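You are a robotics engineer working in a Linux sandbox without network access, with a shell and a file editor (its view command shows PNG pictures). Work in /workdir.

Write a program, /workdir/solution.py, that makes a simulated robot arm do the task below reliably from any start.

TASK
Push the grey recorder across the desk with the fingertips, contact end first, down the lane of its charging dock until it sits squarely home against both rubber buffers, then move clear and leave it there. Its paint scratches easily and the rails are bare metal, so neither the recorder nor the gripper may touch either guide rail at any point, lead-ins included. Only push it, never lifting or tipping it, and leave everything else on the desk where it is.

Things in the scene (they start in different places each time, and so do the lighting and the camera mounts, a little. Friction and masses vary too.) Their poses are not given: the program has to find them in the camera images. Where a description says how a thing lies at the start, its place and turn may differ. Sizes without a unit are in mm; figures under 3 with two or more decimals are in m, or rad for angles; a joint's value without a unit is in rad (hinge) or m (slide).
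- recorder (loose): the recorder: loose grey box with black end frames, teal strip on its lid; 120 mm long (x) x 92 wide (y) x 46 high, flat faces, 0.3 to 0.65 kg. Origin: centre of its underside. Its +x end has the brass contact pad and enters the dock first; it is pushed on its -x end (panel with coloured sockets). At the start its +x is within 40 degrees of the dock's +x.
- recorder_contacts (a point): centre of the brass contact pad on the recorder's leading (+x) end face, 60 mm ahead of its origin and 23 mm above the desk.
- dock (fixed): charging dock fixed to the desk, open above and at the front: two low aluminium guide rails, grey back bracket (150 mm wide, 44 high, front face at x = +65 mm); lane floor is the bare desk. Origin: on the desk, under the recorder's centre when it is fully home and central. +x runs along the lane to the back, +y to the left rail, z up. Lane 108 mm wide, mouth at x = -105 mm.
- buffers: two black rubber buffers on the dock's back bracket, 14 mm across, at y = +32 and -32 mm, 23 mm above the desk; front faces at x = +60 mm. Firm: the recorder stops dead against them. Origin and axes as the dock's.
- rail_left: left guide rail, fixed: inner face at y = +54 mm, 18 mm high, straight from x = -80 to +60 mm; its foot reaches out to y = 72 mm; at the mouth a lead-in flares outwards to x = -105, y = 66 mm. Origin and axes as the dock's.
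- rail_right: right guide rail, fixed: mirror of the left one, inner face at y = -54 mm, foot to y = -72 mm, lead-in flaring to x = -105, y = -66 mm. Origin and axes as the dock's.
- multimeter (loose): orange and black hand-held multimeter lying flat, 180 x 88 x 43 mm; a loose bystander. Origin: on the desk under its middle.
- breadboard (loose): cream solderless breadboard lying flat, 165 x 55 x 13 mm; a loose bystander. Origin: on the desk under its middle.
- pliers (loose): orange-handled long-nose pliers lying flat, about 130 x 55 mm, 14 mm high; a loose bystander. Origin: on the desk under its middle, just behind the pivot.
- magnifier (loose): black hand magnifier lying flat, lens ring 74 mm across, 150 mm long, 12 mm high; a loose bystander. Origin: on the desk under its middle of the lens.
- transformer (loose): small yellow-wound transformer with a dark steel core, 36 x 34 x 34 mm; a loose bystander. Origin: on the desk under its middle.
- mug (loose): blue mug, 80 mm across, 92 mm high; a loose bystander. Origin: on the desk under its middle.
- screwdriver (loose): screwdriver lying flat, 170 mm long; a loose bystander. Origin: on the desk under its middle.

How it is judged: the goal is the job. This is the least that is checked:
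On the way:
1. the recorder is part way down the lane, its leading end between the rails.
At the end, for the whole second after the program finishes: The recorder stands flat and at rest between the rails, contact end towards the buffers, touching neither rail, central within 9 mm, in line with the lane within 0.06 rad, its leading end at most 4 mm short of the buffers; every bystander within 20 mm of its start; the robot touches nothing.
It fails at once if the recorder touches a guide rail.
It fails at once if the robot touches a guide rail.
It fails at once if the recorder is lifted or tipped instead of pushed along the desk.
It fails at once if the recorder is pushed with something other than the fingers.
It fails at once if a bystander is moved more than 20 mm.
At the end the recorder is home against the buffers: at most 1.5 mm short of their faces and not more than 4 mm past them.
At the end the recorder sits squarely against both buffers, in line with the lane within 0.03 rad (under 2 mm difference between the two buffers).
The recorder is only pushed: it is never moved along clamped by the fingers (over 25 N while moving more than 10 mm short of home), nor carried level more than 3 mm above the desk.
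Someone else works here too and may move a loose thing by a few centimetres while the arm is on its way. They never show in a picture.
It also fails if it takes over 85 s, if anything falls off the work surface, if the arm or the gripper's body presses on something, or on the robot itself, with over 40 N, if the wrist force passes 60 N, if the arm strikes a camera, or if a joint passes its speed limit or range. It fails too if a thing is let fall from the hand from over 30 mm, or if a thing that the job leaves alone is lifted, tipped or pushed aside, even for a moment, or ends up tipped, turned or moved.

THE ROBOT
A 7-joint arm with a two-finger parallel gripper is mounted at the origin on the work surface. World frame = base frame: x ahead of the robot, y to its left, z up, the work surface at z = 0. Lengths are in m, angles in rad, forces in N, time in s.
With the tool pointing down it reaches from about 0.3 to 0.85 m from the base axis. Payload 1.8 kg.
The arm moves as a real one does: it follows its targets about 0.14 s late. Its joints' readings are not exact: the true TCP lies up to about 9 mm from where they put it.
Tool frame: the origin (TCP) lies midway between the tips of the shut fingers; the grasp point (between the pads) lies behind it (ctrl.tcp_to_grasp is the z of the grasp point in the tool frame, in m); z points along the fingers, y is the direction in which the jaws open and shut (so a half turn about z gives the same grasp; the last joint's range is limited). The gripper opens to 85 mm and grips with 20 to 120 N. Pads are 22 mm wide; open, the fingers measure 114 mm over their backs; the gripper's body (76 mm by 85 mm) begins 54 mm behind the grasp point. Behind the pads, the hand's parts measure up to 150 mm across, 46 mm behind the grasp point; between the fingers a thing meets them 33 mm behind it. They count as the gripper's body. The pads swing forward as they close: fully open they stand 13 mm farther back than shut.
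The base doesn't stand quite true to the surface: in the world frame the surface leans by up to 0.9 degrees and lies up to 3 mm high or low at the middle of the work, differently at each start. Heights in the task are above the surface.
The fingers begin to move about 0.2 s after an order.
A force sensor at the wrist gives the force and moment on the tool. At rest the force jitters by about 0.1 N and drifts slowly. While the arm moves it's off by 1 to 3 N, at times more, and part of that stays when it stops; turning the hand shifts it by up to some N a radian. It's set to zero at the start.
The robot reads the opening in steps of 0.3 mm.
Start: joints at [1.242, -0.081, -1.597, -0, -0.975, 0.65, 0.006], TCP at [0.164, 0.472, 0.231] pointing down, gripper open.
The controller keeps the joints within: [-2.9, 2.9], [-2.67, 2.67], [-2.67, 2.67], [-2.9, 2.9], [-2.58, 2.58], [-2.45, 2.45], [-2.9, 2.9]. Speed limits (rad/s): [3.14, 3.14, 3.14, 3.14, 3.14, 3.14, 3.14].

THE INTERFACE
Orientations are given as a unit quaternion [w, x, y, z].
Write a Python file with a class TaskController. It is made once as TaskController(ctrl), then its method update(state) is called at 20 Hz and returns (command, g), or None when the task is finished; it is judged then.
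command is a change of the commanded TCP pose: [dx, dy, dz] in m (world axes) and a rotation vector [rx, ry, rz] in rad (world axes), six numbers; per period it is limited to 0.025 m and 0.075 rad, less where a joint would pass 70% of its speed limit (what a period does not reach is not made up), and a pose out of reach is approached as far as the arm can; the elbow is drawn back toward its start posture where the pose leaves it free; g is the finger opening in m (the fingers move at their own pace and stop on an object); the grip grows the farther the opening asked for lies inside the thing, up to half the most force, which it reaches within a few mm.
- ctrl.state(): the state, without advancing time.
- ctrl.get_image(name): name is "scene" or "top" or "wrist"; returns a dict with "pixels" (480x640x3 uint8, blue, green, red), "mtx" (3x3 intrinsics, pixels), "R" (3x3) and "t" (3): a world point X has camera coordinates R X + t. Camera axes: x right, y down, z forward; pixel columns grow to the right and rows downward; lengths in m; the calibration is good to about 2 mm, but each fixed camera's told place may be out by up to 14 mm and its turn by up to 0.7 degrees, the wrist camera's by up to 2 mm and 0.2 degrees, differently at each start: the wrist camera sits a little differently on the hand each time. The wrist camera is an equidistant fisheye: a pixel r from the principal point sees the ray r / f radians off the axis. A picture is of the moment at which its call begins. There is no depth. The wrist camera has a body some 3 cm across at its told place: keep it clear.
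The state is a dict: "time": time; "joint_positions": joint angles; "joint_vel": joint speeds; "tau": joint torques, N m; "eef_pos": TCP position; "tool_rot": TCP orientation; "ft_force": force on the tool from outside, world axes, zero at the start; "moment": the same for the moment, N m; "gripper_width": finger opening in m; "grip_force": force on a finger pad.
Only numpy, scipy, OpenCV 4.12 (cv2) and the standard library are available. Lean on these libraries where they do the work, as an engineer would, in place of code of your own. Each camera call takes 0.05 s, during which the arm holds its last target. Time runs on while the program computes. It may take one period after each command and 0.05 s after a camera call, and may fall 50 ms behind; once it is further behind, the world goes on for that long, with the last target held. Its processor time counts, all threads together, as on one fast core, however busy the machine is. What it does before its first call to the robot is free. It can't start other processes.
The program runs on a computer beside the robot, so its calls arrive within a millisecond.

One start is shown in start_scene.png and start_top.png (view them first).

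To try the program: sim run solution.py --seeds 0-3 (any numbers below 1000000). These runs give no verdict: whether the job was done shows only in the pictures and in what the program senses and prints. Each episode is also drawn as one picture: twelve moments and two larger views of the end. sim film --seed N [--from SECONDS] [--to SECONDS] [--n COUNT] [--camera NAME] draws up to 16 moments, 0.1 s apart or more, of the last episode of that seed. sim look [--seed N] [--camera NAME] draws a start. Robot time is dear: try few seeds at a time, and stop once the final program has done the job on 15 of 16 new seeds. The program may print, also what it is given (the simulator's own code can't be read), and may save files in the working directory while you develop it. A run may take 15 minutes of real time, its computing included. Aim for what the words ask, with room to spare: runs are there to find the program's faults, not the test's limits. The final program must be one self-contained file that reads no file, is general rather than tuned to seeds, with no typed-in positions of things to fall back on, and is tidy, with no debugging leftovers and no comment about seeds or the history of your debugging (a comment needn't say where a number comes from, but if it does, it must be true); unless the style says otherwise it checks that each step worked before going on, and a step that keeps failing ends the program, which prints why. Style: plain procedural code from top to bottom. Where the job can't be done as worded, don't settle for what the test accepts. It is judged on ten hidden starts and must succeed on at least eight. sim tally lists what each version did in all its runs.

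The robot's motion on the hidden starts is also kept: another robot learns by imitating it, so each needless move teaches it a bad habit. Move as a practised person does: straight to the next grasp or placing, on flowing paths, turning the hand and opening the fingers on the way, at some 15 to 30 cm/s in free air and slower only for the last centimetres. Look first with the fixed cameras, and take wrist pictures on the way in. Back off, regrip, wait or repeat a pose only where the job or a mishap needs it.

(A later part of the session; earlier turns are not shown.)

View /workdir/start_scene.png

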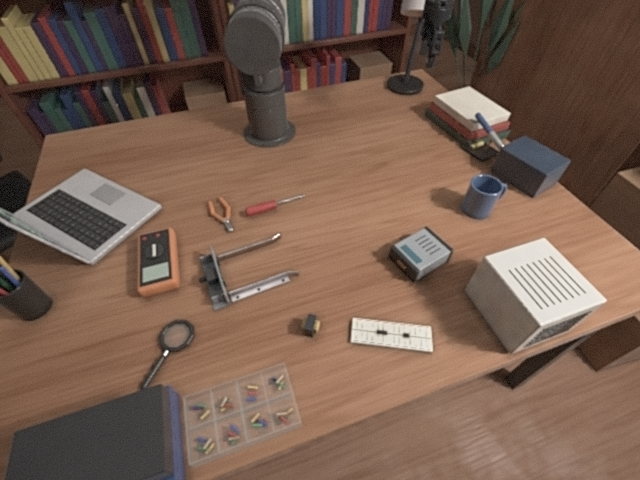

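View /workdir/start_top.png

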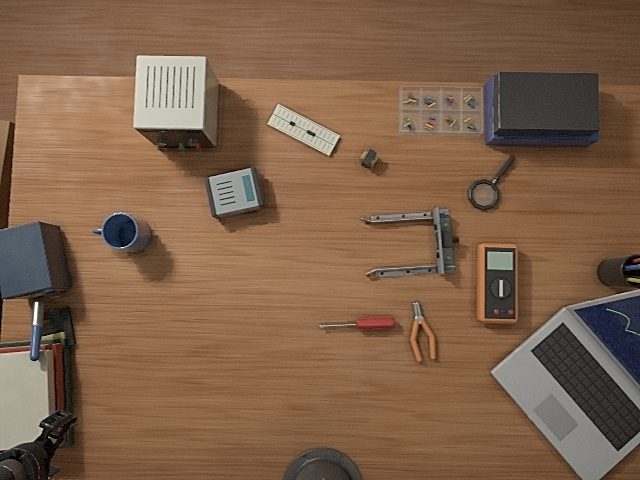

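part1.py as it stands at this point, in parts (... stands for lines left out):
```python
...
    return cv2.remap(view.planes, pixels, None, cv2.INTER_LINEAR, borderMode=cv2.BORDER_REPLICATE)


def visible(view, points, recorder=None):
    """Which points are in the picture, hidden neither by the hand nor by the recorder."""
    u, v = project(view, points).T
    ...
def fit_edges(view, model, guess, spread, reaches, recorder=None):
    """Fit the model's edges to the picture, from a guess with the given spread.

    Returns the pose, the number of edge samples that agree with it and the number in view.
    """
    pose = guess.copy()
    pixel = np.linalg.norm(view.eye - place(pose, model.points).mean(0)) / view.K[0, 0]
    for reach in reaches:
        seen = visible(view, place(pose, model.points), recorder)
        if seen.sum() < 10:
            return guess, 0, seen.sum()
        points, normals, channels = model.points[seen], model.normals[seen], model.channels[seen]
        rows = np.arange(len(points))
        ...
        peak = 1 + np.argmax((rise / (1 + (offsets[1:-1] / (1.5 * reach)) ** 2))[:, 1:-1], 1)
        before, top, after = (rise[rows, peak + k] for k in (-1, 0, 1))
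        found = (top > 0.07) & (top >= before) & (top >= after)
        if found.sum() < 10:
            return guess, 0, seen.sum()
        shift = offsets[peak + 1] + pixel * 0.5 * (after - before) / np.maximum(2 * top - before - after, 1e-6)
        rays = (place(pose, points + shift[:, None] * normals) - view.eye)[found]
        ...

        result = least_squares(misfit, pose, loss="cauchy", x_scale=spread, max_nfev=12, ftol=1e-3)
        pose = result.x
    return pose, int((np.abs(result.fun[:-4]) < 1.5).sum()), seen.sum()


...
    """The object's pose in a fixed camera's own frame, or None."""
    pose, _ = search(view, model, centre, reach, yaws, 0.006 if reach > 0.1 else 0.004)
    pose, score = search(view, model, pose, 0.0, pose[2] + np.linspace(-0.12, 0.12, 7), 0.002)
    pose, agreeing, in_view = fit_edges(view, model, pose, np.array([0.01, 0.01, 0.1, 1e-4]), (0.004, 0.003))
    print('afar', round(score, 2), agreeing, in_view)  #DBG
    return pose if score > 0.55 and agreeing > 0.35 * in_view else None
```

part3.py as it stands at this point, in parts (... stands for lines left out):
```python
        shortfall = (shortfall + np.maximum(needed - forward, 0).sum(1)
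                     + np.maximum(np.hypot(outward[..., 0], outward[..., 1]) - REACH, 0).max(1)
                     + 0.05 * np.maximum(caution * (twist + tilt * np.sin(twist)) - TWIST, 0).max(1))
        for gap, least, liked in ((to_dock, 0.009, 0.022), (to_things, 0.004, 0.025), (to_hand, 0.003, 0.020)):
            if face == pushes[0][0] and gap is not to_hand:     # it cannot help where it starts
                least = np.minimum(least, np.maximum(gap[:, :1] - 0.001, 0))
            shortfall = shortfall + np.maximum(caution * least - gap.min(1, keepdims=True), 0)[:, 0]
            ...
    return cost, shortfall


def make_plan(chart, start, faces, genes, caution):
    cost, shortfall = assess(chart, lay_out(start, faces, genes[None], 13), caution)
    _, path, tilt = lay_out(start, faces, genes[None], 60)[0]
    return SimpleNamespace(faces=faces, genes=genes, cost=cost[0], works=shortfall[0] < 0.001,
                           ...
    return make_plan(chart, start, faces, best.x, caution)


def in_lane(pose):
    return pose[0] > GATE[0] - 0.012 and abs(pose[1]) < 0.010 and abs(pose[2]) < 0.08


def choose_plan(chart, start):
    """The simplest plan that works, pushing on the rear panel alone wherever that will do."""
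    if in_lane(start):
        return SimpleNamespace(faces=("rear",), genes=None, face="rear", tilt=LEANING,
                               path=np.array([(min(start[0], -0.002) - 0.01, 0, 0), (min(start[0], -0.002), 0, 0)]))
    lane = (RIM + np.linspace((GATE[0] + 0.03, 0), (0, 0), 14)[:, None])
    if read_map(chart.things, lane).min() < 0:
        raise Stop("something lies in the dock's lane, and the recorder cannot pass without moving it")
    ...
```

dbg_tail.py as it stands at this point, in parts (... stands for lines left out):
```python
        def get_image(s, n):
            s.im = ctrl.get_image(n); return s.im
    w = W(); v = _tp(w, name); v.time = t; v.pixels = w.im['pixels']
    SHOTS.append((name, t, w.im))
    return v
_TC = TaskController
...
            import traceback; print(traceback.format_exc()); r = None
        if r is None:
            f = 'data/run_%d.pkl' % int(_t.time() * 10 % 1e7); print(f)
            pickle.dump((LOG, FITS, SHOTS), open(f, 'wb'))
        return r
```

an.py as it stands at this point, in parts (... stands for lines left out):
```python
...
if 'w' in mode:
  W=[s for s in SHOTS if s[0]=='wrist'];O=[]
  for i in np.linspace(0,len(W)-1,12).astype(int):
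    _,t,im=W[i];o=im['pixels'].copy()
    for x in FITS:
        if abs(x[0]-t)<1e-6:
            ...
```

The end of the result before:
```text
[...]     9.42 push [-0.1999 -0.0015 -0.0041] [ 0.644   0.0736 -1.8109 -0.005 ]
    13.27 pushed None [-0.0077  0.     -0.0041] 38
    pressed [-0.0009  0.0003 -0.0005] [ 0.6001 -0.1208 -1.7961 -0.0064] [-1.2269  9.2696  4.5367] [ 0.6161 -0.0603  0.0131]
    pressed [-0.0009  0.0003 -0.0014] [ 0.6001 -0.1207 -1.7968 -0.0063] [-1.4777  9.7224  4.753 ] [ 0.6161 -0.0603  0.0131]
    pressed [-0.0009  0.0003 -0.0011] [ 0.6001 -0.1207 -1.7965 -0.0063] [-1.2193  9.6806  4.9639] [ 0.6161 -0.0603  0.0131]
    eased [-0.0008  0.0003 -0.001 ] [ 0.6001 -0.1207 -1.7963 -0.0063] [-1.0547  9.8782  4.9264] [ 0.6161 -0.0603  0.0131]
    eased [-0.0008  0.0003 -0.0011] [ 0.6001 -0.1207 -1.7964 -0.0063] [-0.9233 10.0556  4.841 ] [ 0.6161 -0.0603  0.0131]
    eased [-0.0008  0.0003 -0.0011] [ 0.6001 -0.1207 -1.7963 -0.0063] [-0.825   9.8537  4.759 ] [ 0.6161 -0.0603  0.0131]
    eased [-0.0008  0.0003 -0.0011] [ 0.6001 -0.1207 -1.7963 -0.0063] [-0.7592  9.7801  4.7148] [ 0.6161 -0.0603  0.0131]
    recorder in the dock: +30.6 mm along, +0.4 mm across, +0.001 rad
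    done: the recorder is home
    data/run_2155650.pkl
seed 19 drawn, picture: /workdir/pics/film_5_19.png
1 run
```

```bash
cd /workdir; rm data/run_2154386.pkl data/run_2155650.pkl; python3 - <<'E'
def rep(s,a,b):
    assert a in s,a
    return s.replace(a,b)
s=open('part1.py').read()
a=s.index('def visible');b=s.index('def grid')
s=s[:a]+'''def visible(view, model, pose, recorder=None):
    """Which edge samples are in the picture, hidden by neither hand, rail nor recorder."""
    points = place(pose, model.points)
    u, v = project(view, points).T
    seen = (u > 4) & (u < 635) & (v > 4) & (v < 475)
    if view.wrist:
        seen &= (v < 300) | ((u > 290) & (u < 415) & (v < 420))     # above or between the fingers

    def sight_line(frame, height):
        share = (frame[3] + height - view.eye[2]) / (points[:, 2:] - view.eye[2])
        return turn(-frame[2], (view.eye + share * (points - view.eye))[:, :2] - frame[:2])

    if model is DOCK:
        on_foot = model.points[:, 2] < RAIL_TOP - 0.001
        seen &= ~on_foot | (sight_line(pose, RAIL_TOP)[:, 1] * np.sign(model.points[:, 1]) > LANE + 0.004)
    if recorder is not None:
        for height in (LID, 0.6 * LID):
            seen &= (np.abs(sight_line(recorder, height)) > (HALF_LENGTH + 0.003, HALF_WIDTH + 0.003)).any(1)
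    return seen


'''+s[b:]
s=rep(s,"seen = visible(view, place(pose, model.points), recorder)","seen = visible(view, model, pose, recorder)")
s=rep(s,"    Returns the pose, the number of edge samples that agree with it and the number in view.\n","    Returns the pose and the share of the samples in view that agree with it, counted apart for\n    the lengthwise and the crosswise edges and taking the worse.\n")
s=rep(s,"""        if seen.sum() < 10:
            return guess, 0, seen.sum()""","""        if seen.sum() < 20:
            return guess, 0.0""")
s=rep(s,"""        if found.sum() < 10:
            return guess, 0, seen.sum()""","""        if found.sum() < 10:
            return guess, 0.0""")
s=rep(s,"    return pose, int((np.abs(result.fun[:-4]) < 1.5).sum()), seen.sum()","""    found[found] = np.abs(result.fun[:-4]) < 1.8
    crosswise = np.abs(model.normals[seen, 0]) > 0.45
    return pose, min(found[group].sum() / max(group.sum(), 6) for group in (crosswise, ~crosswise))""")
s=rep(s,"pose, agreeing, in_view = fit_edges","pose, agreeing = fit_edges")
s=rep(s,"agreeing, in_view)  #DBG","round(agreeing, 2))  #DBG")
s=rep(s," and agreeing > 0.35 * in_view"," and agreeing > 0.2")
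open('part1.py','w').write(s)

s=open('part3.py').read()
s=rep(s,"        for gap, least, liked in ((to_dock, 0.009, 0.022), (to_things, 0.004, 0.025), (to_hand, 0.003, 0.020)):\n            if face == pushes[0][0] and gap is not to_hand: ",
"        by_dock = (0.009, 0.022) if face == \"rear\" else (0.014, 0.040)\n        for gap, least, liked in ((to_dock, *by_dock), (to_things, 0.004, 0.025), (to_hand, 0.003, 0.020)):\n            if path is pushes[0][1] and gap is not to_hand: ")
a=s.index('def in_lane');b=s.index('def choose_plan')
s=s[:a]+s[b:]
s=rep(s,'''def make_plan(chart, start, faces, genes, caution):
''','''def lined_up(pose):
    """Whether steering alone will bring the recorder onto the lane's axis in time."""
    run_up = np.clip(GATE[0] + 0.015 - pose[0], 0, 0.06)
    return abs(pose[1] + HALF_LENGTH * pose[2]) < 0.006 + 0.12 * run_up and abs(pose[2]) < 0.05 + run_up


def make_plan(chart, start, faces, genes, caution):
    if len(faces) == 1 and lined_up(start):
        start, genes = np.array([min(start[0], GATE[0] - 0.01), 0, 0]), genes * (0, 0, 0, 0, 1)
''')
s=rep(s,'''    if in_lane(start):
        return SimpleNamespace(faces=("rear",), genes=None, face="rear", tilt=LEANING,
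                               path=np.array([(min(start[0], -0.002) - 0.01, 0, 0), (min(start[0], -0.002), 0, 0)]))
''','''    if lined_up(start):
        plan = make_plan(chart, start, ("rear",), np.array([0, 0, 0, 0, LEANING]), 1.0)
        if plan.works:
            return plan
''')
open('part3.py','w').write(s)

s=open('part4.py').read()
a=s.index('def register');b=s.index('def refresh_chart')
s=s[:a]+'''def register(rig):
    """Carry the dock over into the arm's frame, by way of the recorder just seen from the wrist."""
    from_top = rig.first_seen["top"][:2]
    for name, before in rig.first_seen.items():
        if before is not None:
            now = find_from_afar(take_picture(rig.ctrl, name), RECORDER, before, 0.07,
                                 rig.recorder[2] + np.array([-0.1, 0, 0.1]))
            if now is not None:
                print("register", name, relative(before, now), "offset", rig.recorder - now)  #DBG
                from_top = from_top + now[:2] - before[:2]      # in case someone has moved it
                break
    rig.dock = np.r_[rig.top_dock[:2] + rig.recorder[:2] - from_top, rig.top_dock[2], rig.recorder[3]]
    rig.first_dock = rig.dock.copy()  #DBG
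    rig.registered = True


'''+s[b:]
a=s.index('def share_in_view');b=s.index('def look(')
s=s[:a]+'''def track_recorder(view, guess, fresh):
    """The recorder's pose in a wrist picture, or None; a `fresh` guess is good to a few mm."""
    for searching in (False, True) if fresh else (True,):
        if searching:
            if visible(view, RECORDER, guess).mean() < 0.7:
                return None
            guess, _ = search(view, RECORDER, guess, 0.07, guess[2] + np.linspace(-0.6, 0.6, 9), 0.004)
            guess, _ = search(view, RECORDER, guess, 0.0, guess[2] + np.linspace(-0.1, 0.1, 5), 0.002)
        pose, agreeing = fit_edges(view, RECORDER, guess, np.array([0.004, 0.004, 0.04, 0.004]), (0.0045, 0.003, 0.002))
        FITS.append((view.time, "rec", searching, round(agreeing, 2), visible(view, RECORDER, pose).sum(), pose))  #DBG
        if agreeing > 0.65 and visible(view, RECORDER, pose).mean() > 0.4:
            return pose
    return None


def track_dock(rig, view):
    """The dock's pose in a wrist picture that shows enough of the rails, or None."""
    guess = rig.dock if rig.dock_sightings else np.r_[rig.dock[:3], rig.recorder[3]]
    seen = visible(view, DOCK, guess, rig.recorder)
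    if seen.sum() < 36:
        return None
    spread = np.array([0.003, 0.003, 0.004, 0.002])
    reaches = (0.004, 0.002) if rig.dock_sightings > 2 else (0.009, 0.005, 0.003, 0.002)
    pose, agreeing = fit_edges(view, DOCK, guess, spread, reaches, rig.recorder)
    if agreeing < 0.55 and not rig.dock_sightings and seen.mean() > 0.6:
        guess, _ = search(view, DOCK, guess, 0.03, guess[2:3], 0.002)
        pose, agreeing = fit_edges(view, DOCK, guess, spread, reaches, rig.recorder)
    FITS.append((view.time, "dock", rig.dock_sightings, round(agreeing, 2), seen.sum(), pose))  #DBG
    return pose if agreeing >= 0.55 else None


'''+s[b:]
s=rep(s,'''    if rig.registered:
        track_dock(rig, view)
''','''    dock = track_dock(rig, view) if rig.registered else None
    if dock is not None:
        rig.dock_sightings += 1
        rig.dock = rig.dock + max(0.35, 1 / (1 + rig.dock_sightings)) * (dock - rig.dock)
''')
s=rep(s,'''                if plan.genes is not None:
                    plan = make_plan(rig.chart, relative(rig.dock, rig.recorder), plan.faces, plan.genes, 0.75)
                    if not plan.works:
                        print("plan broke", relative(rig.dock, rig.recorder))  #DBG
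                        return None
''','''                plan = make_plan(rig.chart, relative(rig.dock, rig.recorder), plan.faces, plan.genes, 0.75)
                if not plan.works:
                    print("plan broke", relative(rig.dock, rig.recorder))  #DBG
                    return None
''')
s=rep(s,'''    rig.dock_sightings = 0
    if not look(rig) or not rig.dock_sightings:
        return False
    x, y, yaw = relative(rig.dock, rig.recorder)
''','''    view = take_picture(rig.ctrl, "wrist")
    recorder, dock = track_recorder(view, rig.recorder, True), track_dock(rig, view)
    if recorder is None or dock is None:
        return False
    rig.recorder = recorder
    print("dock error", relative(rig.first_dock, rig.dock), "rec", recorder)  #DBG
    x, y, yaw = relative(dock, recorder)
''')
s=rep(s,"return x > -0.003 and","return abs(x) < 0.0035 and")
s=rep(s,'''        if left < (SEATING if final else 0.001):
            return None
''','''        if left < (SEATING if final else 0.001):
            rig.recorder = np.r_[compose(rig.dock, pose), rig.recorder[3]]      # where it will come to rest
            return None
''')
s=rep(s,'''            yield from withdraw(rig, plan.face, 0)  #DBG TMP
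            for k in range(4):  #DBG TMP
                yield from move_to(rig, rig.targets[-1], trim=False)  #DBG TMP
                look(rig); print("eased", relative(rig.dock, rig.recorder), rig.recorder, ctrl.state()["ft_force"], ctrl.state()["eef_pos"])  #DBG TMP
''','').replace("for k in range(3):  #DBG TMP","for k in range(2):  #DBG TMP")
open('part4.py','w').write(s)

s=open('dbg_tail.py').read()
s=s.replace("SHOTS.append((name, t, w.im))","SHOTS.append((name, t, w.im))").replace("pickle.dump((LOG, FITS, SHOTS), open(f, 'wb'))","""S = [x if x[0] == 'clutter' else (x[0], x[1], dict(x[2], pixels=cv2.imencode('.jpg', x[2]['pixels'], [1, 93])[1])) for x in SHOTS]
            pickle.dump((LOG, FITS, S), open(f, 'wb'))""")
open('dbg_tail.py','w').write(s)
s=open('an.py').read()
s=s.replace("o=im['pixels'].copy()","o=cv2.imdecode(im['pixels'],1)")
s+='''
if 's' in mode:
  for l in LOG:
    if 'held' in l: print('%.2f'%l['time'],'held',l['held']*1000,'err',l['error']*1000,'real',l['real']*1000,'v %.0f s %.2f k %.1f'%(l['stride'][0]*1e4,l['stride'][1]/l['stride'][0],l['stride'][2]/l['stride'][0]),'z %.1f'%(l['eef_pos'][2]*1000),'F',np.r_[turn(-measured_tool(l)[3],l['ft_force'][:2]),l['ft_force'][2]],'j7 %.2f w %.1f'%(l['joint_positions'][6],l['gripper_width']*1000))
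if 'c' in mode:
  O=[]
  for x in SHOTS:
    if x[0]=='clutter':
        a=np.dstack([x[1]*60,x[2]*60,x[3]*120]).astype(np.uint8)[::-1];O.append(np.hstack([np.pad(a,((0,20),(0,0),(0,0))),x[4]]))
  cv2.imwrite('m0.png',np.vstack(O))
'''
open('an.py','w').write(s)
E
sh build.sh; sim run dev.py --seeds 22; python3 an.py - fwc;  python3 an.py - s | head -50
```

View /workdir/m.png

View /workdir/m0.png

```text
seed 22: ran (20.27 s, 0.47 s of it while the program computed)
  peaks (forces smoothed over 0.04 s; joint_speed as a share of its limit): {'wrist_N': 14.65, 'joint_speed': 0.66}
  printed:
    afar 0.85 0.68
    afar 0.95 0.78
    afar 0.63 0.31
    0.46 ('left', 'rear') [-0.3044  0.2216  0.1833] -> [-0.2326  0.0018 -0.0082] tilt 0.08
    route [np.float64(0.01)] 3.72
    afar 0.85 0.66
    register top [ 0.0001  0.0002 -0.0094] offset [-0.0026  0.003   0.0121 -0.0094]
    4.36 push [-0.3047  0.2249  0.183 ] [ 0.6775  0.2074 -1.3166 -0.0093]
    7.51 pushed None [-0.233   0.0044  0.0088] 0
    7.66 ('rear',) [-0.233   0.0044  0.0088] -> [-0.16  0.    0.  ] tilt 0.60
    route [np.float64(0.083)] 2.92
    10.71 push [-0.2326  0.0059  0.0147] [ 0.4642  0.1198 -1.4849 -0.0055]
    12.16 pushed the wrist camera does not show the rails [-0.1591 -0.0001 -0.0015] 0
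    trying again: the wrist camera does not show the rails
    12.31 ('rear',) [-0.1591 -0.0001 -0.0015] -> [-0.16  0.    0.  ] tilt 0.60
    route [np.float64(0.075)] 1.6
    14.06 push [-0.15   -0.0018 -0.0051] [ 0.4636  0.0354 -1.5013 -0.0051]
    17.01 pushed None [-0.0059 -0.0001  0.0006] 21
    pressed [-0.0009  0.0001  0.0003] [ 0.4759 -0.1127 -1.4961 -0.0055] [-3.6191 11.698   6.0934] [ 0.4714 -0.0505  0.0136]
    pressed [-0.0009  0.0001  0.0004] [ 0.476  -0.1128 -1.4958 -0.0055] [-3.9785 12.6084  6.5549] [ 0.4714 -0.0506  0.0136]
    dock error [0.0011 0.0011 0.0035] rec [ 0.4759 -0.1126 -1.4971 -0.0044]
    recorder in the dock: -2.0 mm along, -0.2 mm across, -0.003 rad
    done: the recorder is home
    data/run_2157105.pkl
seed 22 drawn, picture: /workdir/pics/film_6_22.png
1 run
2.51 rec True 0.86 166 [  674.4   206.7 -1313.6    -9.4]
2.66 rec False 0.9 166 [  674.6   206.7 -1314.5    -9.6]
2.76 rec False 0.94 166 [  674.7   206.7 -1315.2    -9.6]
2.86 rec False 0.94 166 [  674.8   206.7 -1316.4    -9.7]
2.96 rec False 0.95 166 [  674.9   206.7 -1316.6    -9.9]
3.06 rec False 0.94 166 [  675.    206.7 -1316.5   -10.1]
3.16 rec False 0.92 166 [  675.2   206.7 -1315.9   -10.2]
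3.26 rec False 0.89 164 [  675.5   206.8 -1316.4   -10. ]
3.46 rec False 0.82 129 [  676.    206.9 -1317.6    -9.8]
3.56 rec False 0.89 117 [  676.4   207.  -1320.1    -9.6]
3.66 rec False 0.96 106 [  677.4   207.4 -1318.7    -8.8]
3.76 rec False 0.95 85 [  677.5   207.4 -1316.6    -9.2]
3.86 rec False 0.91 58 [  678.1   207.9 -1320.1    -8.6]
3.96 rec False 1.0 37 [  679.    208.3 -1320.9    -8. ]
4.06 rec False 0.83 20 [  678.5   208.1 -1316.     -8.7]
4.16 rec False 0.0 16 [  677.5   207.4 -1316.6    -9.3]
4.36 rec False 0.0 0 [  677.5   207.4 -1316.6    -9.3]
4.46 rec False 0.0 0 [  677.5   207.4 -1316.6    -9.3]
4.56 rec False 0.0 0 [  677.5   207.4 -1316.6    -9.3]
4.66 rec False 0.0 0 [  677.5   207.4 -1316.6    -9.3]
4.76 rec False 0.0 1 [  677.5   207.4 -1316.6    -9.3]
4.86 rec False 0.0 15 [ 676.3  207.1 4966.4   -9.3]
4.96 rec False 0.0 15 [ 672.8  205.9 4966.9   -9.3]
5.06 rec False 0.0 15 [ 666.5  203.9 4968.4   -9.3]
5.16 rec False 0.0 15 [ 659.5  201.1 4971.    -9.3]
5.26 rec False 0.0 15 [ 651.6  197.7 4976.1   -9.3]
5.36 rec False 0.0 15 [ 642.8  194.  4983.7   -9.3]
5.46 rec False 0.0 16 [ 633.7  190.  4993.4   -9.3]
5.56 rec False 0.0 16 [ 624.7  185.8 5004.5   -9.3]
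5.66 rec False 0.0 16 [ 615.7  181.6 5016.2   -9.3]
5.76 rec False 0.0 16 [ 606.7  177.2 5028.1   -9.3]
5.86 rec False 0.0 16 [ 597.7  172.8 5039.4   -9.3]
5.96 rec False 0.0 16 [ 588.8  168.4 5049.6   -9.3]
6.06 rec False 0.0 16 [ 579.8  164.  5057.9   -9.3]
6.16 rec False 0.0 16 [ 570.9  159.6 5063.7   -9.3]
6.26 rec False 0.0 16 [ 561.9  155.2 5066.5   -9.3]
6.36 rec False 0.0 16 [ 553.   151.  5065.7   -9.3]
6.46 rec False 0.0 16 [ 544.   146.7 5062.8   -9.3]
6.56 rec False 0.0 16 [ 534.9  142.4 5052.6   -9.3]
6.66 rec False 0.0 16 [ 525.6  138.2 5036.9   -9.3]
6.76 rec False 0.0 16 [ 516.3  133.9 5015.4   -9.3]
6.86 rec False 0.0 16 [ 506.9  129.8 4987.7   -9.3]
6.96 rec False 0.0 16 [ 497.7  127.  4954.5   -9.3]
7.06 rec False 0.0 16 [ 489.4  125.1 4919.1   -9.3]
7.16 rec False 0.0 16 [ 482.   123.3 4883.6   -9.3]
7.26 rec False 0.0 15 [ 475.8  122.  4849.8   -9.3]
7.36 rec False 0.0 15 [ 470.6  121.  4821.1   -9.3]
7.46 rec False 0.0 15 [ 466.4  120.4 4803.1   -9.3]
9.51 rec True 0.94 166 [  464.1   119.3 -1487.8    -5.8]
9.71 rec False 0.97 166 [  464.1   119.5 -1487.     -5.6]
9.81 rec False 0.95 166 [  464.1   119.6 -1486.7    -5.5]
9.91 rec False 0.98 166 [  464.1   119.6 -1486.3    -5.4]
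10.01 rec False 0.96 166 [  464.1   119.6 -1485.4    -5.5]
10.11 rec False 0.99 166 [  464.2   119.7 -1484.8    -5.4]
10.21 rec False 0.92 166 [  464.2   119.8 -1485.9    -5.4]
10.31 rec False 0.95 166 [  464.2   119.8 -1485.     -5.4]
10.41 rec False 0.97 166 [  464.2   119.8 -1484.8    -5.5]
10.51 rec False 0.91 166 [  464.2   119.8 -1485.1    -5.6]
10.61 rec False 0.94 166 [  464.2   119.8 -1484.9    -5.5]
10.71 rec False 0.96 166 [  464.2   119.8 -1484.5    -5.6]
10.81 rec False 0.94 166 [  464.2   119.8 -1484.9    -5.7]
10.91 rec False 0.93 166 [  464.2   119.7 -1483.4    -5.7]
11.01 rec False 0.96 166 [  464.2   119.6 -1484.7    -5.8]
11.11 rec False 0.96 166 [  464.2   119.6 -1484.3    -5.9]
11.21 rec False 0.91 166 [  464.1   119.5 -1485.     -6. ]
11.31 rec False 0.95 166 [  464.4   117.1 -1480.1    -6. ]
11.41 rec False 0.97 166 [  463.4   110.6 -1483.1    -6. ]
11.51 rec False 0.96 166 [  462.6   102.9 -1487.6    -5.9]
11.61 rec False 0.96 166 [  462.3    94.1 -1491.     -5.8]
11.71 rec False 0.97 166 [  462.2    84.2 -1494.8    -5.8]
11.71 dock 0 0.36 46 [  476.3  -113.1 -1500.     -5.9]
11.81 rec False 0.95 166 [  462.3    74.1 -1497.8    -5.7]
11.81 dock 0 0.25 54 [  476.5  -112.9 -1497.8    -5.6]
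11.91 rec False 0.96 166 [  462.6    64.1 -1499.5    -5.6]
11.91 dock 0 0.55 60 [  477.7  -114.8 -1483.     -5.7]
12.01 rec False 0.96 166 [  462.9    54.6 -1500.9    -5.6]
12.01 dock 0 0.0 64 [  476.4  -110.6 -1499.3    -5.4]
12.11 rec False 0.95 166 [  463.4    46.1 -1501.2    -5.6]
12.11 dock 0 0.33 67 [  476.3  -110.1 -1498.9    -5.2]
12.96 rec True 0.99 166 [  463.5    35.2 -1502.6    -4.8]
12.96 dock 0 0.57 136 [  476.6  -113.9 -1498.9    -5.4]
13.16 rec False 0.91 166 [  463.5    35.3 -1503.6    -4.3]
13.16 dock 1 0.71 151 [  476.8  -115.2 -1494.8    -5.4]
13.26 rec False 0.91 166 [  463.5    35.4 -1501.9    -4.3]
13.26 dock 2 0.79 147 [  477.   -115.6 -1493.     -5.6]
13.36 rec False 0.95 166 [  463.6    35.4 -1502.1    -4.4]
13.36 dock 3 0.67 126 [  476.8  -114.7 -1494.8    -5.4]
13.46 rec False 0.97 166 [  463.5    35.4 -1501.9    -4.7]
13.46 dock 4 0.62 115 [  476.7  -114.2 -1496.7    -5.4]
13.56 rec False 0.94 166 [  463.6    35.4 -1501.9    -4.8]
13.56 dock 5 0.52 105 [  476.7  -114.2 -1495.2    -5.3]
13.66 rec False 0.97 166 [  463.6    35.4 -1502.1    -4.9]
13.66 dock 5 0.54 89 [  476.7  -113.7 -1495.9    -5.3]
13.76 rec False 0.95 166 [  463.6    35.4 -1501.6    -5. ]
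13.76 dock 5 0.43 75 [  476.7  -113.6 -1495.2    -5.4]
13.86 rec False 0.97 166 [  463.6    35.4 -1501.9    -5.1]
13.86 dock 5 0.67 69 [  476.6  -113.4 -1496.6    -5.2]
13.96 rec False 0.97 166 [  463.6    35.4 -1501.3    -5.2]
13.96 dock 6 0.0 67 [  476.5  -111.2 -1496.8    -5.3]
14.06 rec False 0.91 166 [  463.6    35.4 -1501.3    -5.2]
14.06 dock 6 0.5 63 [  476.6  -112.9 -1495.2    -5.3]
14.16 rec False 0.94 166 [  463.6    35.4 -1500.6    -5.2]
14.16 dock 6 0.5 63 [  476.6  -113.2 -1495.8    -5.2]
14.26 rec False 0.96 166 [  463.6    35.4 -1501.5    -5.2]
14.26 dock 6 0.5 63 [  476.7  -113.4 -1495.2    -5.3]
14.36 rec False 0.92 166 [  463.6    35.3 -1500.2    -5.4]
14.36 dock 6 0.5 59 [  476.6  -113.3 -1494.6    -5.4]
14.46 rec False 0.91 166 [  463.5    35.2 -1501.6    -5.4]
14.46 dock 6 0.0 63 [  476.3  -110.4 -1497.3    -5.3]
14.56 rec False 0.88 166 [  463.5    35.2 -1503.1    -5.5]
14.56 dock 6 0.17 71 [  476.2  -109.8 -1498.2    -5.2]
14.66 rec False 0.94 166 [  465.1    32.1 -1494.7    -5.6]
14.66 dock 6 0.11 70 [  476.3  -110.1 -1496.8    -5.3]
14.76 rec False 0.95 166 [  466.1    26.8 -1492.8    -5.6]
14.76 dock 6 0.42 79 [  476.6  -113.5 -1495.3    -5.3]
14.86 rec False 0.96 166 [  466.9    20.9 -1493.1    -5.6]
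14.86 dock 6 0.33 87 [  476.5  -113.6 -1496.9    -5.3]
14.96 rec False 0.95 166 [  467.2    14.5 -1493.3    -5.6]
14.96 dock 6 0.33 89 [  476.5  -113.7 -1495.7    -5.3]
15.06 rec False 0.9 166 [  467.3     8.1 -1494.9    -5.6]
15.06 dock 6 0.53 92 [  476.5  -114.  -1492.6    -5.3]
15.16 rec False 0.95 166 [  467.7     2.  -1495.8    -5.5]
15.16 dock 6 0.53 96 [  476.5  -114.  -1493.5    -5.3]
15.26 rec False 0.92 166 [  468.1    -4.1 -1496.4    -5.5]
15.26 dock 6 0.76 96 [  476.4  -114.  -1494.8    -5.2]
15.36 rec False 0.95 166 [  468.5   -10.1 -1497.5    -5.5]
15.36 dock 7 0.55 98 [  476.4  -113.6 -1494.8    -5.3]
15.46 rec False 0.92 166 [  468.9   -16.2 -1497.     -5.5]
15.46 dock 7 0.73 100 [  476.3  -113.5 -1495.7    -5.3]
15.56 rec False 0.96 166 [  469.4   -22.2 -1497.3    -5.5]
15.56 dock 8 0.44 109 [  476.3  -113.5 -1494.8    -5.3]
15.66 rec False 0.92 166 [  469.8   -28.2 -1497.7    -5.5]
15.66 dock 8 0.42 114 [  476.2  -113.5 -1495.1    -5.2]
15.76 rec False 0.95 166 [  470.3   -34.1 -1497.5    -5.5]
15.76 dock 8 0.63 116 [  476.3  -113.9 -1494.4    -5.3]
15.86 rec False 0.97 166 [  470.7   -40.1 -1497.3    -5.5]
15.86 dock 9 0.58 115 [  476.3  -114.  -1492.6    -5.3]
15.96 rec False 0.94 166 [  471.    -46.2 -1497.3    -5.4]
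15.96 dock 10 0.74 115 [  476.3  -114.1 -1491.8    -5.3]
16.06 rec False 0.97 166 [  471.4   -52.2 -1496.9    -5.4]
16.06 dock 11 0.67 110 [  476.2  -113.9 -1493.4    -5.4]
16.16 rec False 0.97 166 [  471.7   -58.2 -1496.8    -5.4]
16.16 dock 12 0.78 105 [  476.2  -114.  -1493.6    -5.4]
16.26 rec False 0.94 166 [  472.    -64.3 -1496.9    -5.5]
16.26 dock 13 0.72 101 [  476.1  -114.  -1493.6    -5.4]
16.36 rec False 0.94 166 [  472.3   -70.4 -1497.     -5.5]
16.36 dock 14 0.86 93 [  476.1  -114.  -1494.7    -5.4]
16.46 rec False 0.9 166 [  472.5   -76.5 -1497.3    -5.5]
16.46 dock 15 0.87 86 [  476.1  -114.  -1495.1    -5.5]
16.56 rec False 0.96 166 [  472.8   -82.6 -1497.     -5.4]
16.56 dock 16 0.86 81 [  476.   -113.9 -1496.5    -5.5]
16.66 rec False 0.94 166 [  473.    -88.7 -1497.4    -5.5]
16.66 dock 17 0.75 78 [  476.   -113.8 -1497.3    -5.5]
16.76 rec False 0.95 166 [  473.2   -94.9 -1497.9    -5.4]
16.76 dock 18 0.75 75 [  476.   -113.8 -1497.1    -5.5]
16.86 rec False 0.96 166 [  473.7  -100.2 -1498.4    -5.4]
16.86 dock 19 0.7 70 [  476.   -113.8 -1496.9    -5.6]
16.96 rec False 0.97 166 [  474.6  -104.2 -1497.6    -5.4]
16.96 dock 20 0.88 66 [  475.9  -113.6 -1496.4    -5.6]
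17.66 rec False 0.95 166 [  475.9  -112.7 -1496.1    -5.5]
17.66 dock 21 0.88 62 [  475.9  -113.5 -1496.4    -5.6]
17.76 rec False 0.92 166 [  476.   -112.8 -1495.8    -5.5]
17.76 dock 22 0.88 62 [  475.9  -113.6 -1495.7    -5.6]
18.81 rec False 0.92 166 [  475.9  -112.6 -1497.1    -4.4]
18.81 dock 23 0.83 132 [  476.2  -114.6 -1494.5    -5.6]
4.31 held [46.  0.  0.] err [ 8. -0.  0.] real [-304.7  224.9  183. ] v 20 s 0.02 k -0.0 z 17.2 F [-0.2  0.9 -0. ] j7 0.04 w 64.2
4.41 held [46.  0.  0.] err [ 6. -0.  0.] real [-304.7  224.9  183. ] v 35 s 0.03 k -0.1 z 14.9 F [-0.3  0.8 -0.3] j7 0.04 w 64.2
4.51 held [46.  0.  0.] err [ 2.5 -0.   0. ] real [-304.7  224.9  183. ] v 35 s 0.06 k -0.1 z 14.0 F [0.4 1.  0.5] j7 0.04 w 64.2
4.61 held [46.  0.  0.] err [ 0.   0.1 -0.1] real [-304.7  224.9  183. ] v 35 s 0.09 k 0.0 z 10.1 F [ 0.3  1.  -0.9] j7 0.04 w 64.2
4.71 held [46.  0.  0.] err [ 0.   0.  -0.6] real [-304.7  224.9  183. ] v 50 s 0.10 k 0.1 z 9.4 F [ 0.6  0.8 -0.4] j7 0.04 w 64.2
4.81 held [46.  0.  0.] err [-0.   0.  -0.9] real [-304.5  223.8  182.9] v 65 s 0.11 k 0.3 z 13.1 F [0.4 1.1 0.2] j7 0.04 w 64.2
4.91 held [46.  0.  0.] err [-0.  -0.  -1.1] real [-303.6  220.2  183.3] v 80 s 0.12 k 0.5 z 14.9 F [0.5 1.1 0.1] j7 0.04 w 64.2
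5.01 held [46.  0.  0.] err [-0.  -0.  -1.1] real [-302.   213.8  184.8] v 95 s 0.13 k 0.7 z 14.9 F [2.3 0.9 1.2] j7 0.04 w 64.2
5.11 held [46.  0.  0.] err [-0.   0.  -0.8] real [-299.7  206.6  187.4] v 100 s 0.14 k 0.9 z 14.9 F [2. 1. 1.] j7 0.04 w 64.2
5.21 held [46.  0.  0.] err [-0.   0.  -0.5] real [-297.   198.4  192.6] v 100 s 0.15 k 1.1 z 15.0 F [2.2 1.3 0.8] j7 0.03 w 64.2
5.31 held [46.  0.  0.] err [-0.   0.1 -0.3] real [-293.9  189.4  200.2] v 100 s 0.15 k 1.2 z 15.3 F [2.3 1.  0.6] j7 0.03 w 64.2
5.41 held [46.  0.  0.] err [-0.   0.1 -0.2] real [-290.5  180.1  209.8] v 100 s 0.15 k 1.2 z 15.6 F [2.  0.7 1.2] j7 0.02 w 64.2
5.51 held [46.  0.  0.] err [-0.   0.1 -0.1] real [-287.   170.8  220.9] v 100 s 0.14 k 1.2 z 15.8 F [2.3 1.2 1.4] j7 0.01 w 64.2
5.61 held [46.  0.  0.] err [-0.   0.1 -0.1] real [-283.4  161.5  232.7] v 100 s 0.14 k 1.1 z 16.0 F [1.9 0.8 1.3] j7 -0.00 w 64.2
5.71 held [46.  0.  0.] err [-0.   0.1 -0. ] real [-279.7  152.2  244.5] v 100 s 0.13 k 0.9 z 16.2 F [1.8 1.1 1. ] j7 -0.02 w 64.2
5.81 held [46.  0.  0.] err [-0.   0.1 -0. ] real [-275.9  142.9  255.9] v 100 s 0.11 k 0.7 z 16.4 F [1.9 0.8 1. ] j7 -0.03 w 64.2
5.91 held [46.  0.  0.] err [-0.   0.1 -0. ] real [-272.1  133.7  266. ] v 100 s 0.10 k 0.4 z 16.5 F [2.4 1.  1.2] j7 -0.04 w 64.2
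6.01 held [46.  0.  0.] err [-0.   0.1 -0. ] real [-268.4  124.4  274.3] v 100 s 0.09 k 0.1 z 16.6 F [1.8 1.5 0.9] j7 -0.05 w 64.2
6.11 held [46.  0.  0.] err [ 0.   0.1 -0. ] real [-264.6  115.2  280.1] v 100 s 0.08 k -0.3 z 16.8 F [1.5 1.2 1.1] j7 -0.06 w 64.2
6.21 held [46.  0.  0.] err [ 0.  0. -0.] real [-260.9  106.   283. ] v 100 s 0.07 k -0.8 z 16.9 F [2.1 0.8 1. ] j7 -0.07 w 64.2
6.31 held [46.  0.  0.] err [ 0. -0. -0.] real [-257.3   96.7  282.1] v 100 s 0.06 k -1.3 z 17.0 F [1.9 0.8 1.5] j7 -0.07 w 64.2
6.41 held [46.  0.  0.] err [ 0.  -0.1  0. ] real [-253.7   87.5  279.2] v 100 s 0.05 k -1.9 z 17.2 F [1.7 0.9 1.1] j7 -0.07 w 64.2
6.51 held [46.  0.  0.] err [-0.  -0.1  0. ] real [-250.1   78.1  269. ] v 100 s 0.05 k -2.5 z 17.2 F [2.  1.7 0.9] j7 -0.07 w 64.2
6.61 held [46.  0.  0.] err [ 0.  -0.2  0. ] real [-246.5   68.5  253.4] v 98 s 0.04 k -3.3 z 17.2 F [2.2 0.6 1.4] j7 -0.06 w 64.2
6.71 held [46.  0.  0.] err [-0.  -0.3  0.2] real [-243.    58.9  231.9] v 87 s 0.05 k -4.0 z 17.1 F [2.2 1.1 1. ] j7 -0.04 w 64.2
6.81 held [46.  0.  0.] err [-0.  -0.3  0.6] real [-239.5   49.3  204.1] v 77 s 0.06 k -4.7 z 16.9 F [1.6 0.6 1.3] j7 -0.02 w 64.2
6.91 held [46.  0.  0.] err [-0.  -0.4  1.3] real [-237.4   39.9  170.9] v 66 s 0.07 k -5.3 z 16.7 F [1.7 0.5 0.8] j7 0.00 w 64.2
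7.01 held [46.  0.  0.] err [ 0.  -0.4  2. ] real [-236.    31.5  135.6] v 55 s 0.08 k -5.9 z 16.4 F [2.1 0.7 1.1] j7 0.03 w 64.2
7.11 held [46.  0.  0.] err [-0.  -0.4  2.9] real [-234.8   24.   100.1] v 44 s 0.08 k -5.6 z 15.9 F [1.8 0.9 1.4] j7 0.06 w 64.2
7.21 held [46.  0.  0.] err [-0.  -0.4  0.5] real [-233.9   17.7   66.2] v 32 s 0.04 k -3.0 z 15.6 F [1.3 1.  0.7] j7 0.09 w 64.2
7.31 held [46.  0.  0.] err [ -0.   -0.2 -11.1] real [-233.3   12.5   37.5] v 20 s 0.01 k -1.2 z 15.3 F [1.4 1.2 1. ] j7 0.11 w 64.2
7.41 held [46.  0.  0.] err [ -0.7  -0.1 -17.3] real [-233.     8.2   19.5] v 12 s -0.00 k -0.6 z 14.9 F [1.7 0.7 0.7] j7 0.13 w 64.2
10.66 held [60.   0.4 -0.3] err [  7.9  -6.3 -14.4] real [-232.6    5.9   15.1] v 20 s -0.25 k -0.5 z 13.8 F [-0.6  1.  -0.7] j7 2.40 w 64.2
10.76 held [60.   0.5 -0.2] err [  5.9  -6.4 -14.4] real [-232.5    5.9   14.8] v 35 s -0.26 k -0.5 z 12.7 F [-0.8  1.1 -0.4] j7 2.40 w 64.2
10.86 held [60.   0.4  1.2] err [  2.4  -6.4 -15.9] real [-232.5    6.    16.2] v 35 s -0.26 k -0.5 z 12.3 F [-0.9  0.8 -0.3] j7 2.40 w 64.2
10.96 held [60.   0.7  1. ] err [ -0.1  -6.6 -15.7] real [-232.4    5.9   14.9] v 35 s -0.27 k -0.5 z 11.1 F [-1.1  1.1 -0.4] j7 2.40 w 64.2
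11.06 held [60.   0.9  0.9] err [ -0.1  -6.  -13.7] real [-232.3    5.9   15.3] v 50 s -0.24 k -0.5 z 9.3 F [-1.1  1.3 -1. ] j7 2.40 w 64.2
11.16 held [60.   0.5  1.7] err [ -0.1  -4.5 -12.2] real [-232.3    5.9   14.6] v 65 s -0.18 k -0.4 z 10.1 F [-1.1  1.6 -0.4] j7 2.40 w 64.2
11.26 held [58.5  0.5  5.5] err [ -0.   -3.3 -13.4] real [-229.9    6.    19.6] v 80 s -0.13 k -0.4 z 11.3 F [-2.7  1.1 -0.9] j7 2.39 w 64.2
11.36 held [57.7  0.5  7.2] err [ -0.   -2.4 -11.5] real [-223.4    4.6   16.5] v 95 s -0.09 k -0.4 z 11.9 F [-2.7  1.4 -1.3] j7 2.39 w 64.2
11.46 held [57.3  0.6  7.5] err [-0.  -1.6 -8.1] real [-215.8    3.2   12.1] v 100 s -0.06 k -0.3 z 12.5 F [-1.8  1.2 -1.6] j7 2.39 w 64.2
11.56 held [57.1  0.6  7.7] err [-0.  -1.  -5.7] real [-207.     2.3    8.6] v 100 s -0.04 k -0.2 z 12.7 F [-2.4  1.5 -0.9] j7 2.38 w 64.2
11.66 held [57.   0.6  7.7] err [-0.  -0.6 -3.7] real [-197.1    1.4    4.8] v 100 s -0.02 k -0.1 z 12.9 F [-2.8  1.4  0. ] j7 2.38 w 64.2
11.76 held [57.   0.7  7.4] err [-0.  -0.3 -2.3] real [-187.1    0.8    1.9] v 90 s -0.01 k -0.1 z 13.0 F [-2.5  1.8  0.4] j7 2.37 w 64.2
11.86 held [57.   0.7  7.3] err [-0.  -0.2 -1.5] real [-177.1    0.5    0.2] v 80 s -0.01 k -0.0 z 13.1 F [-2.2  1.2  0.7] j7 2.37 w 64.2
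11.96 held [57.   0.7  7.1] err [-0.  -0.1 -0.9] real [-167.6    0.1   -1.3] v 70 s -0.00 k -0.0 z 13.2 F [-2.2  1.1  0.9] j7 2.36 w 64.2
12.06 held [57.   0.7  7.2] err [-0.  -0.  -0.7] real [-159.1   -0.1   -1.5] v 60 s -0.00 k -0.0 z 13.2 F [-2.2  1.1  0.7] j7 2.35 w 64.2
14.01 held [60.   0.1  1.2] err [-0.   1.7  4.2] real [-150.    -1.8   -5.1] v 20 s 0.07 k 0.1 z 15.6 F [-0.6  0.9 -0.4] j7 2.34 w 64.2
14.11 held [60.   0.1  2.1] err [-0.   1.7  3.3] real [-150.    -1.8   -4.4] v 35 s 0.07 k 0.1 z 14.1 F [-0.5  1.  -0.4] j7 2.34 w 64.2
14.21 held [60.  -0.   2.3] err [-0.   1.9  3. ] real [-150.    -1.8   -5.3] v 35 s 0.07 k 0.1 z 13.8 F [-1.   1.   0.1] j7 2.34 w 64.2
Exception ignored on flushing sys.stdout:
BrokenPipeError: [Errno 32] Broken pipe
```

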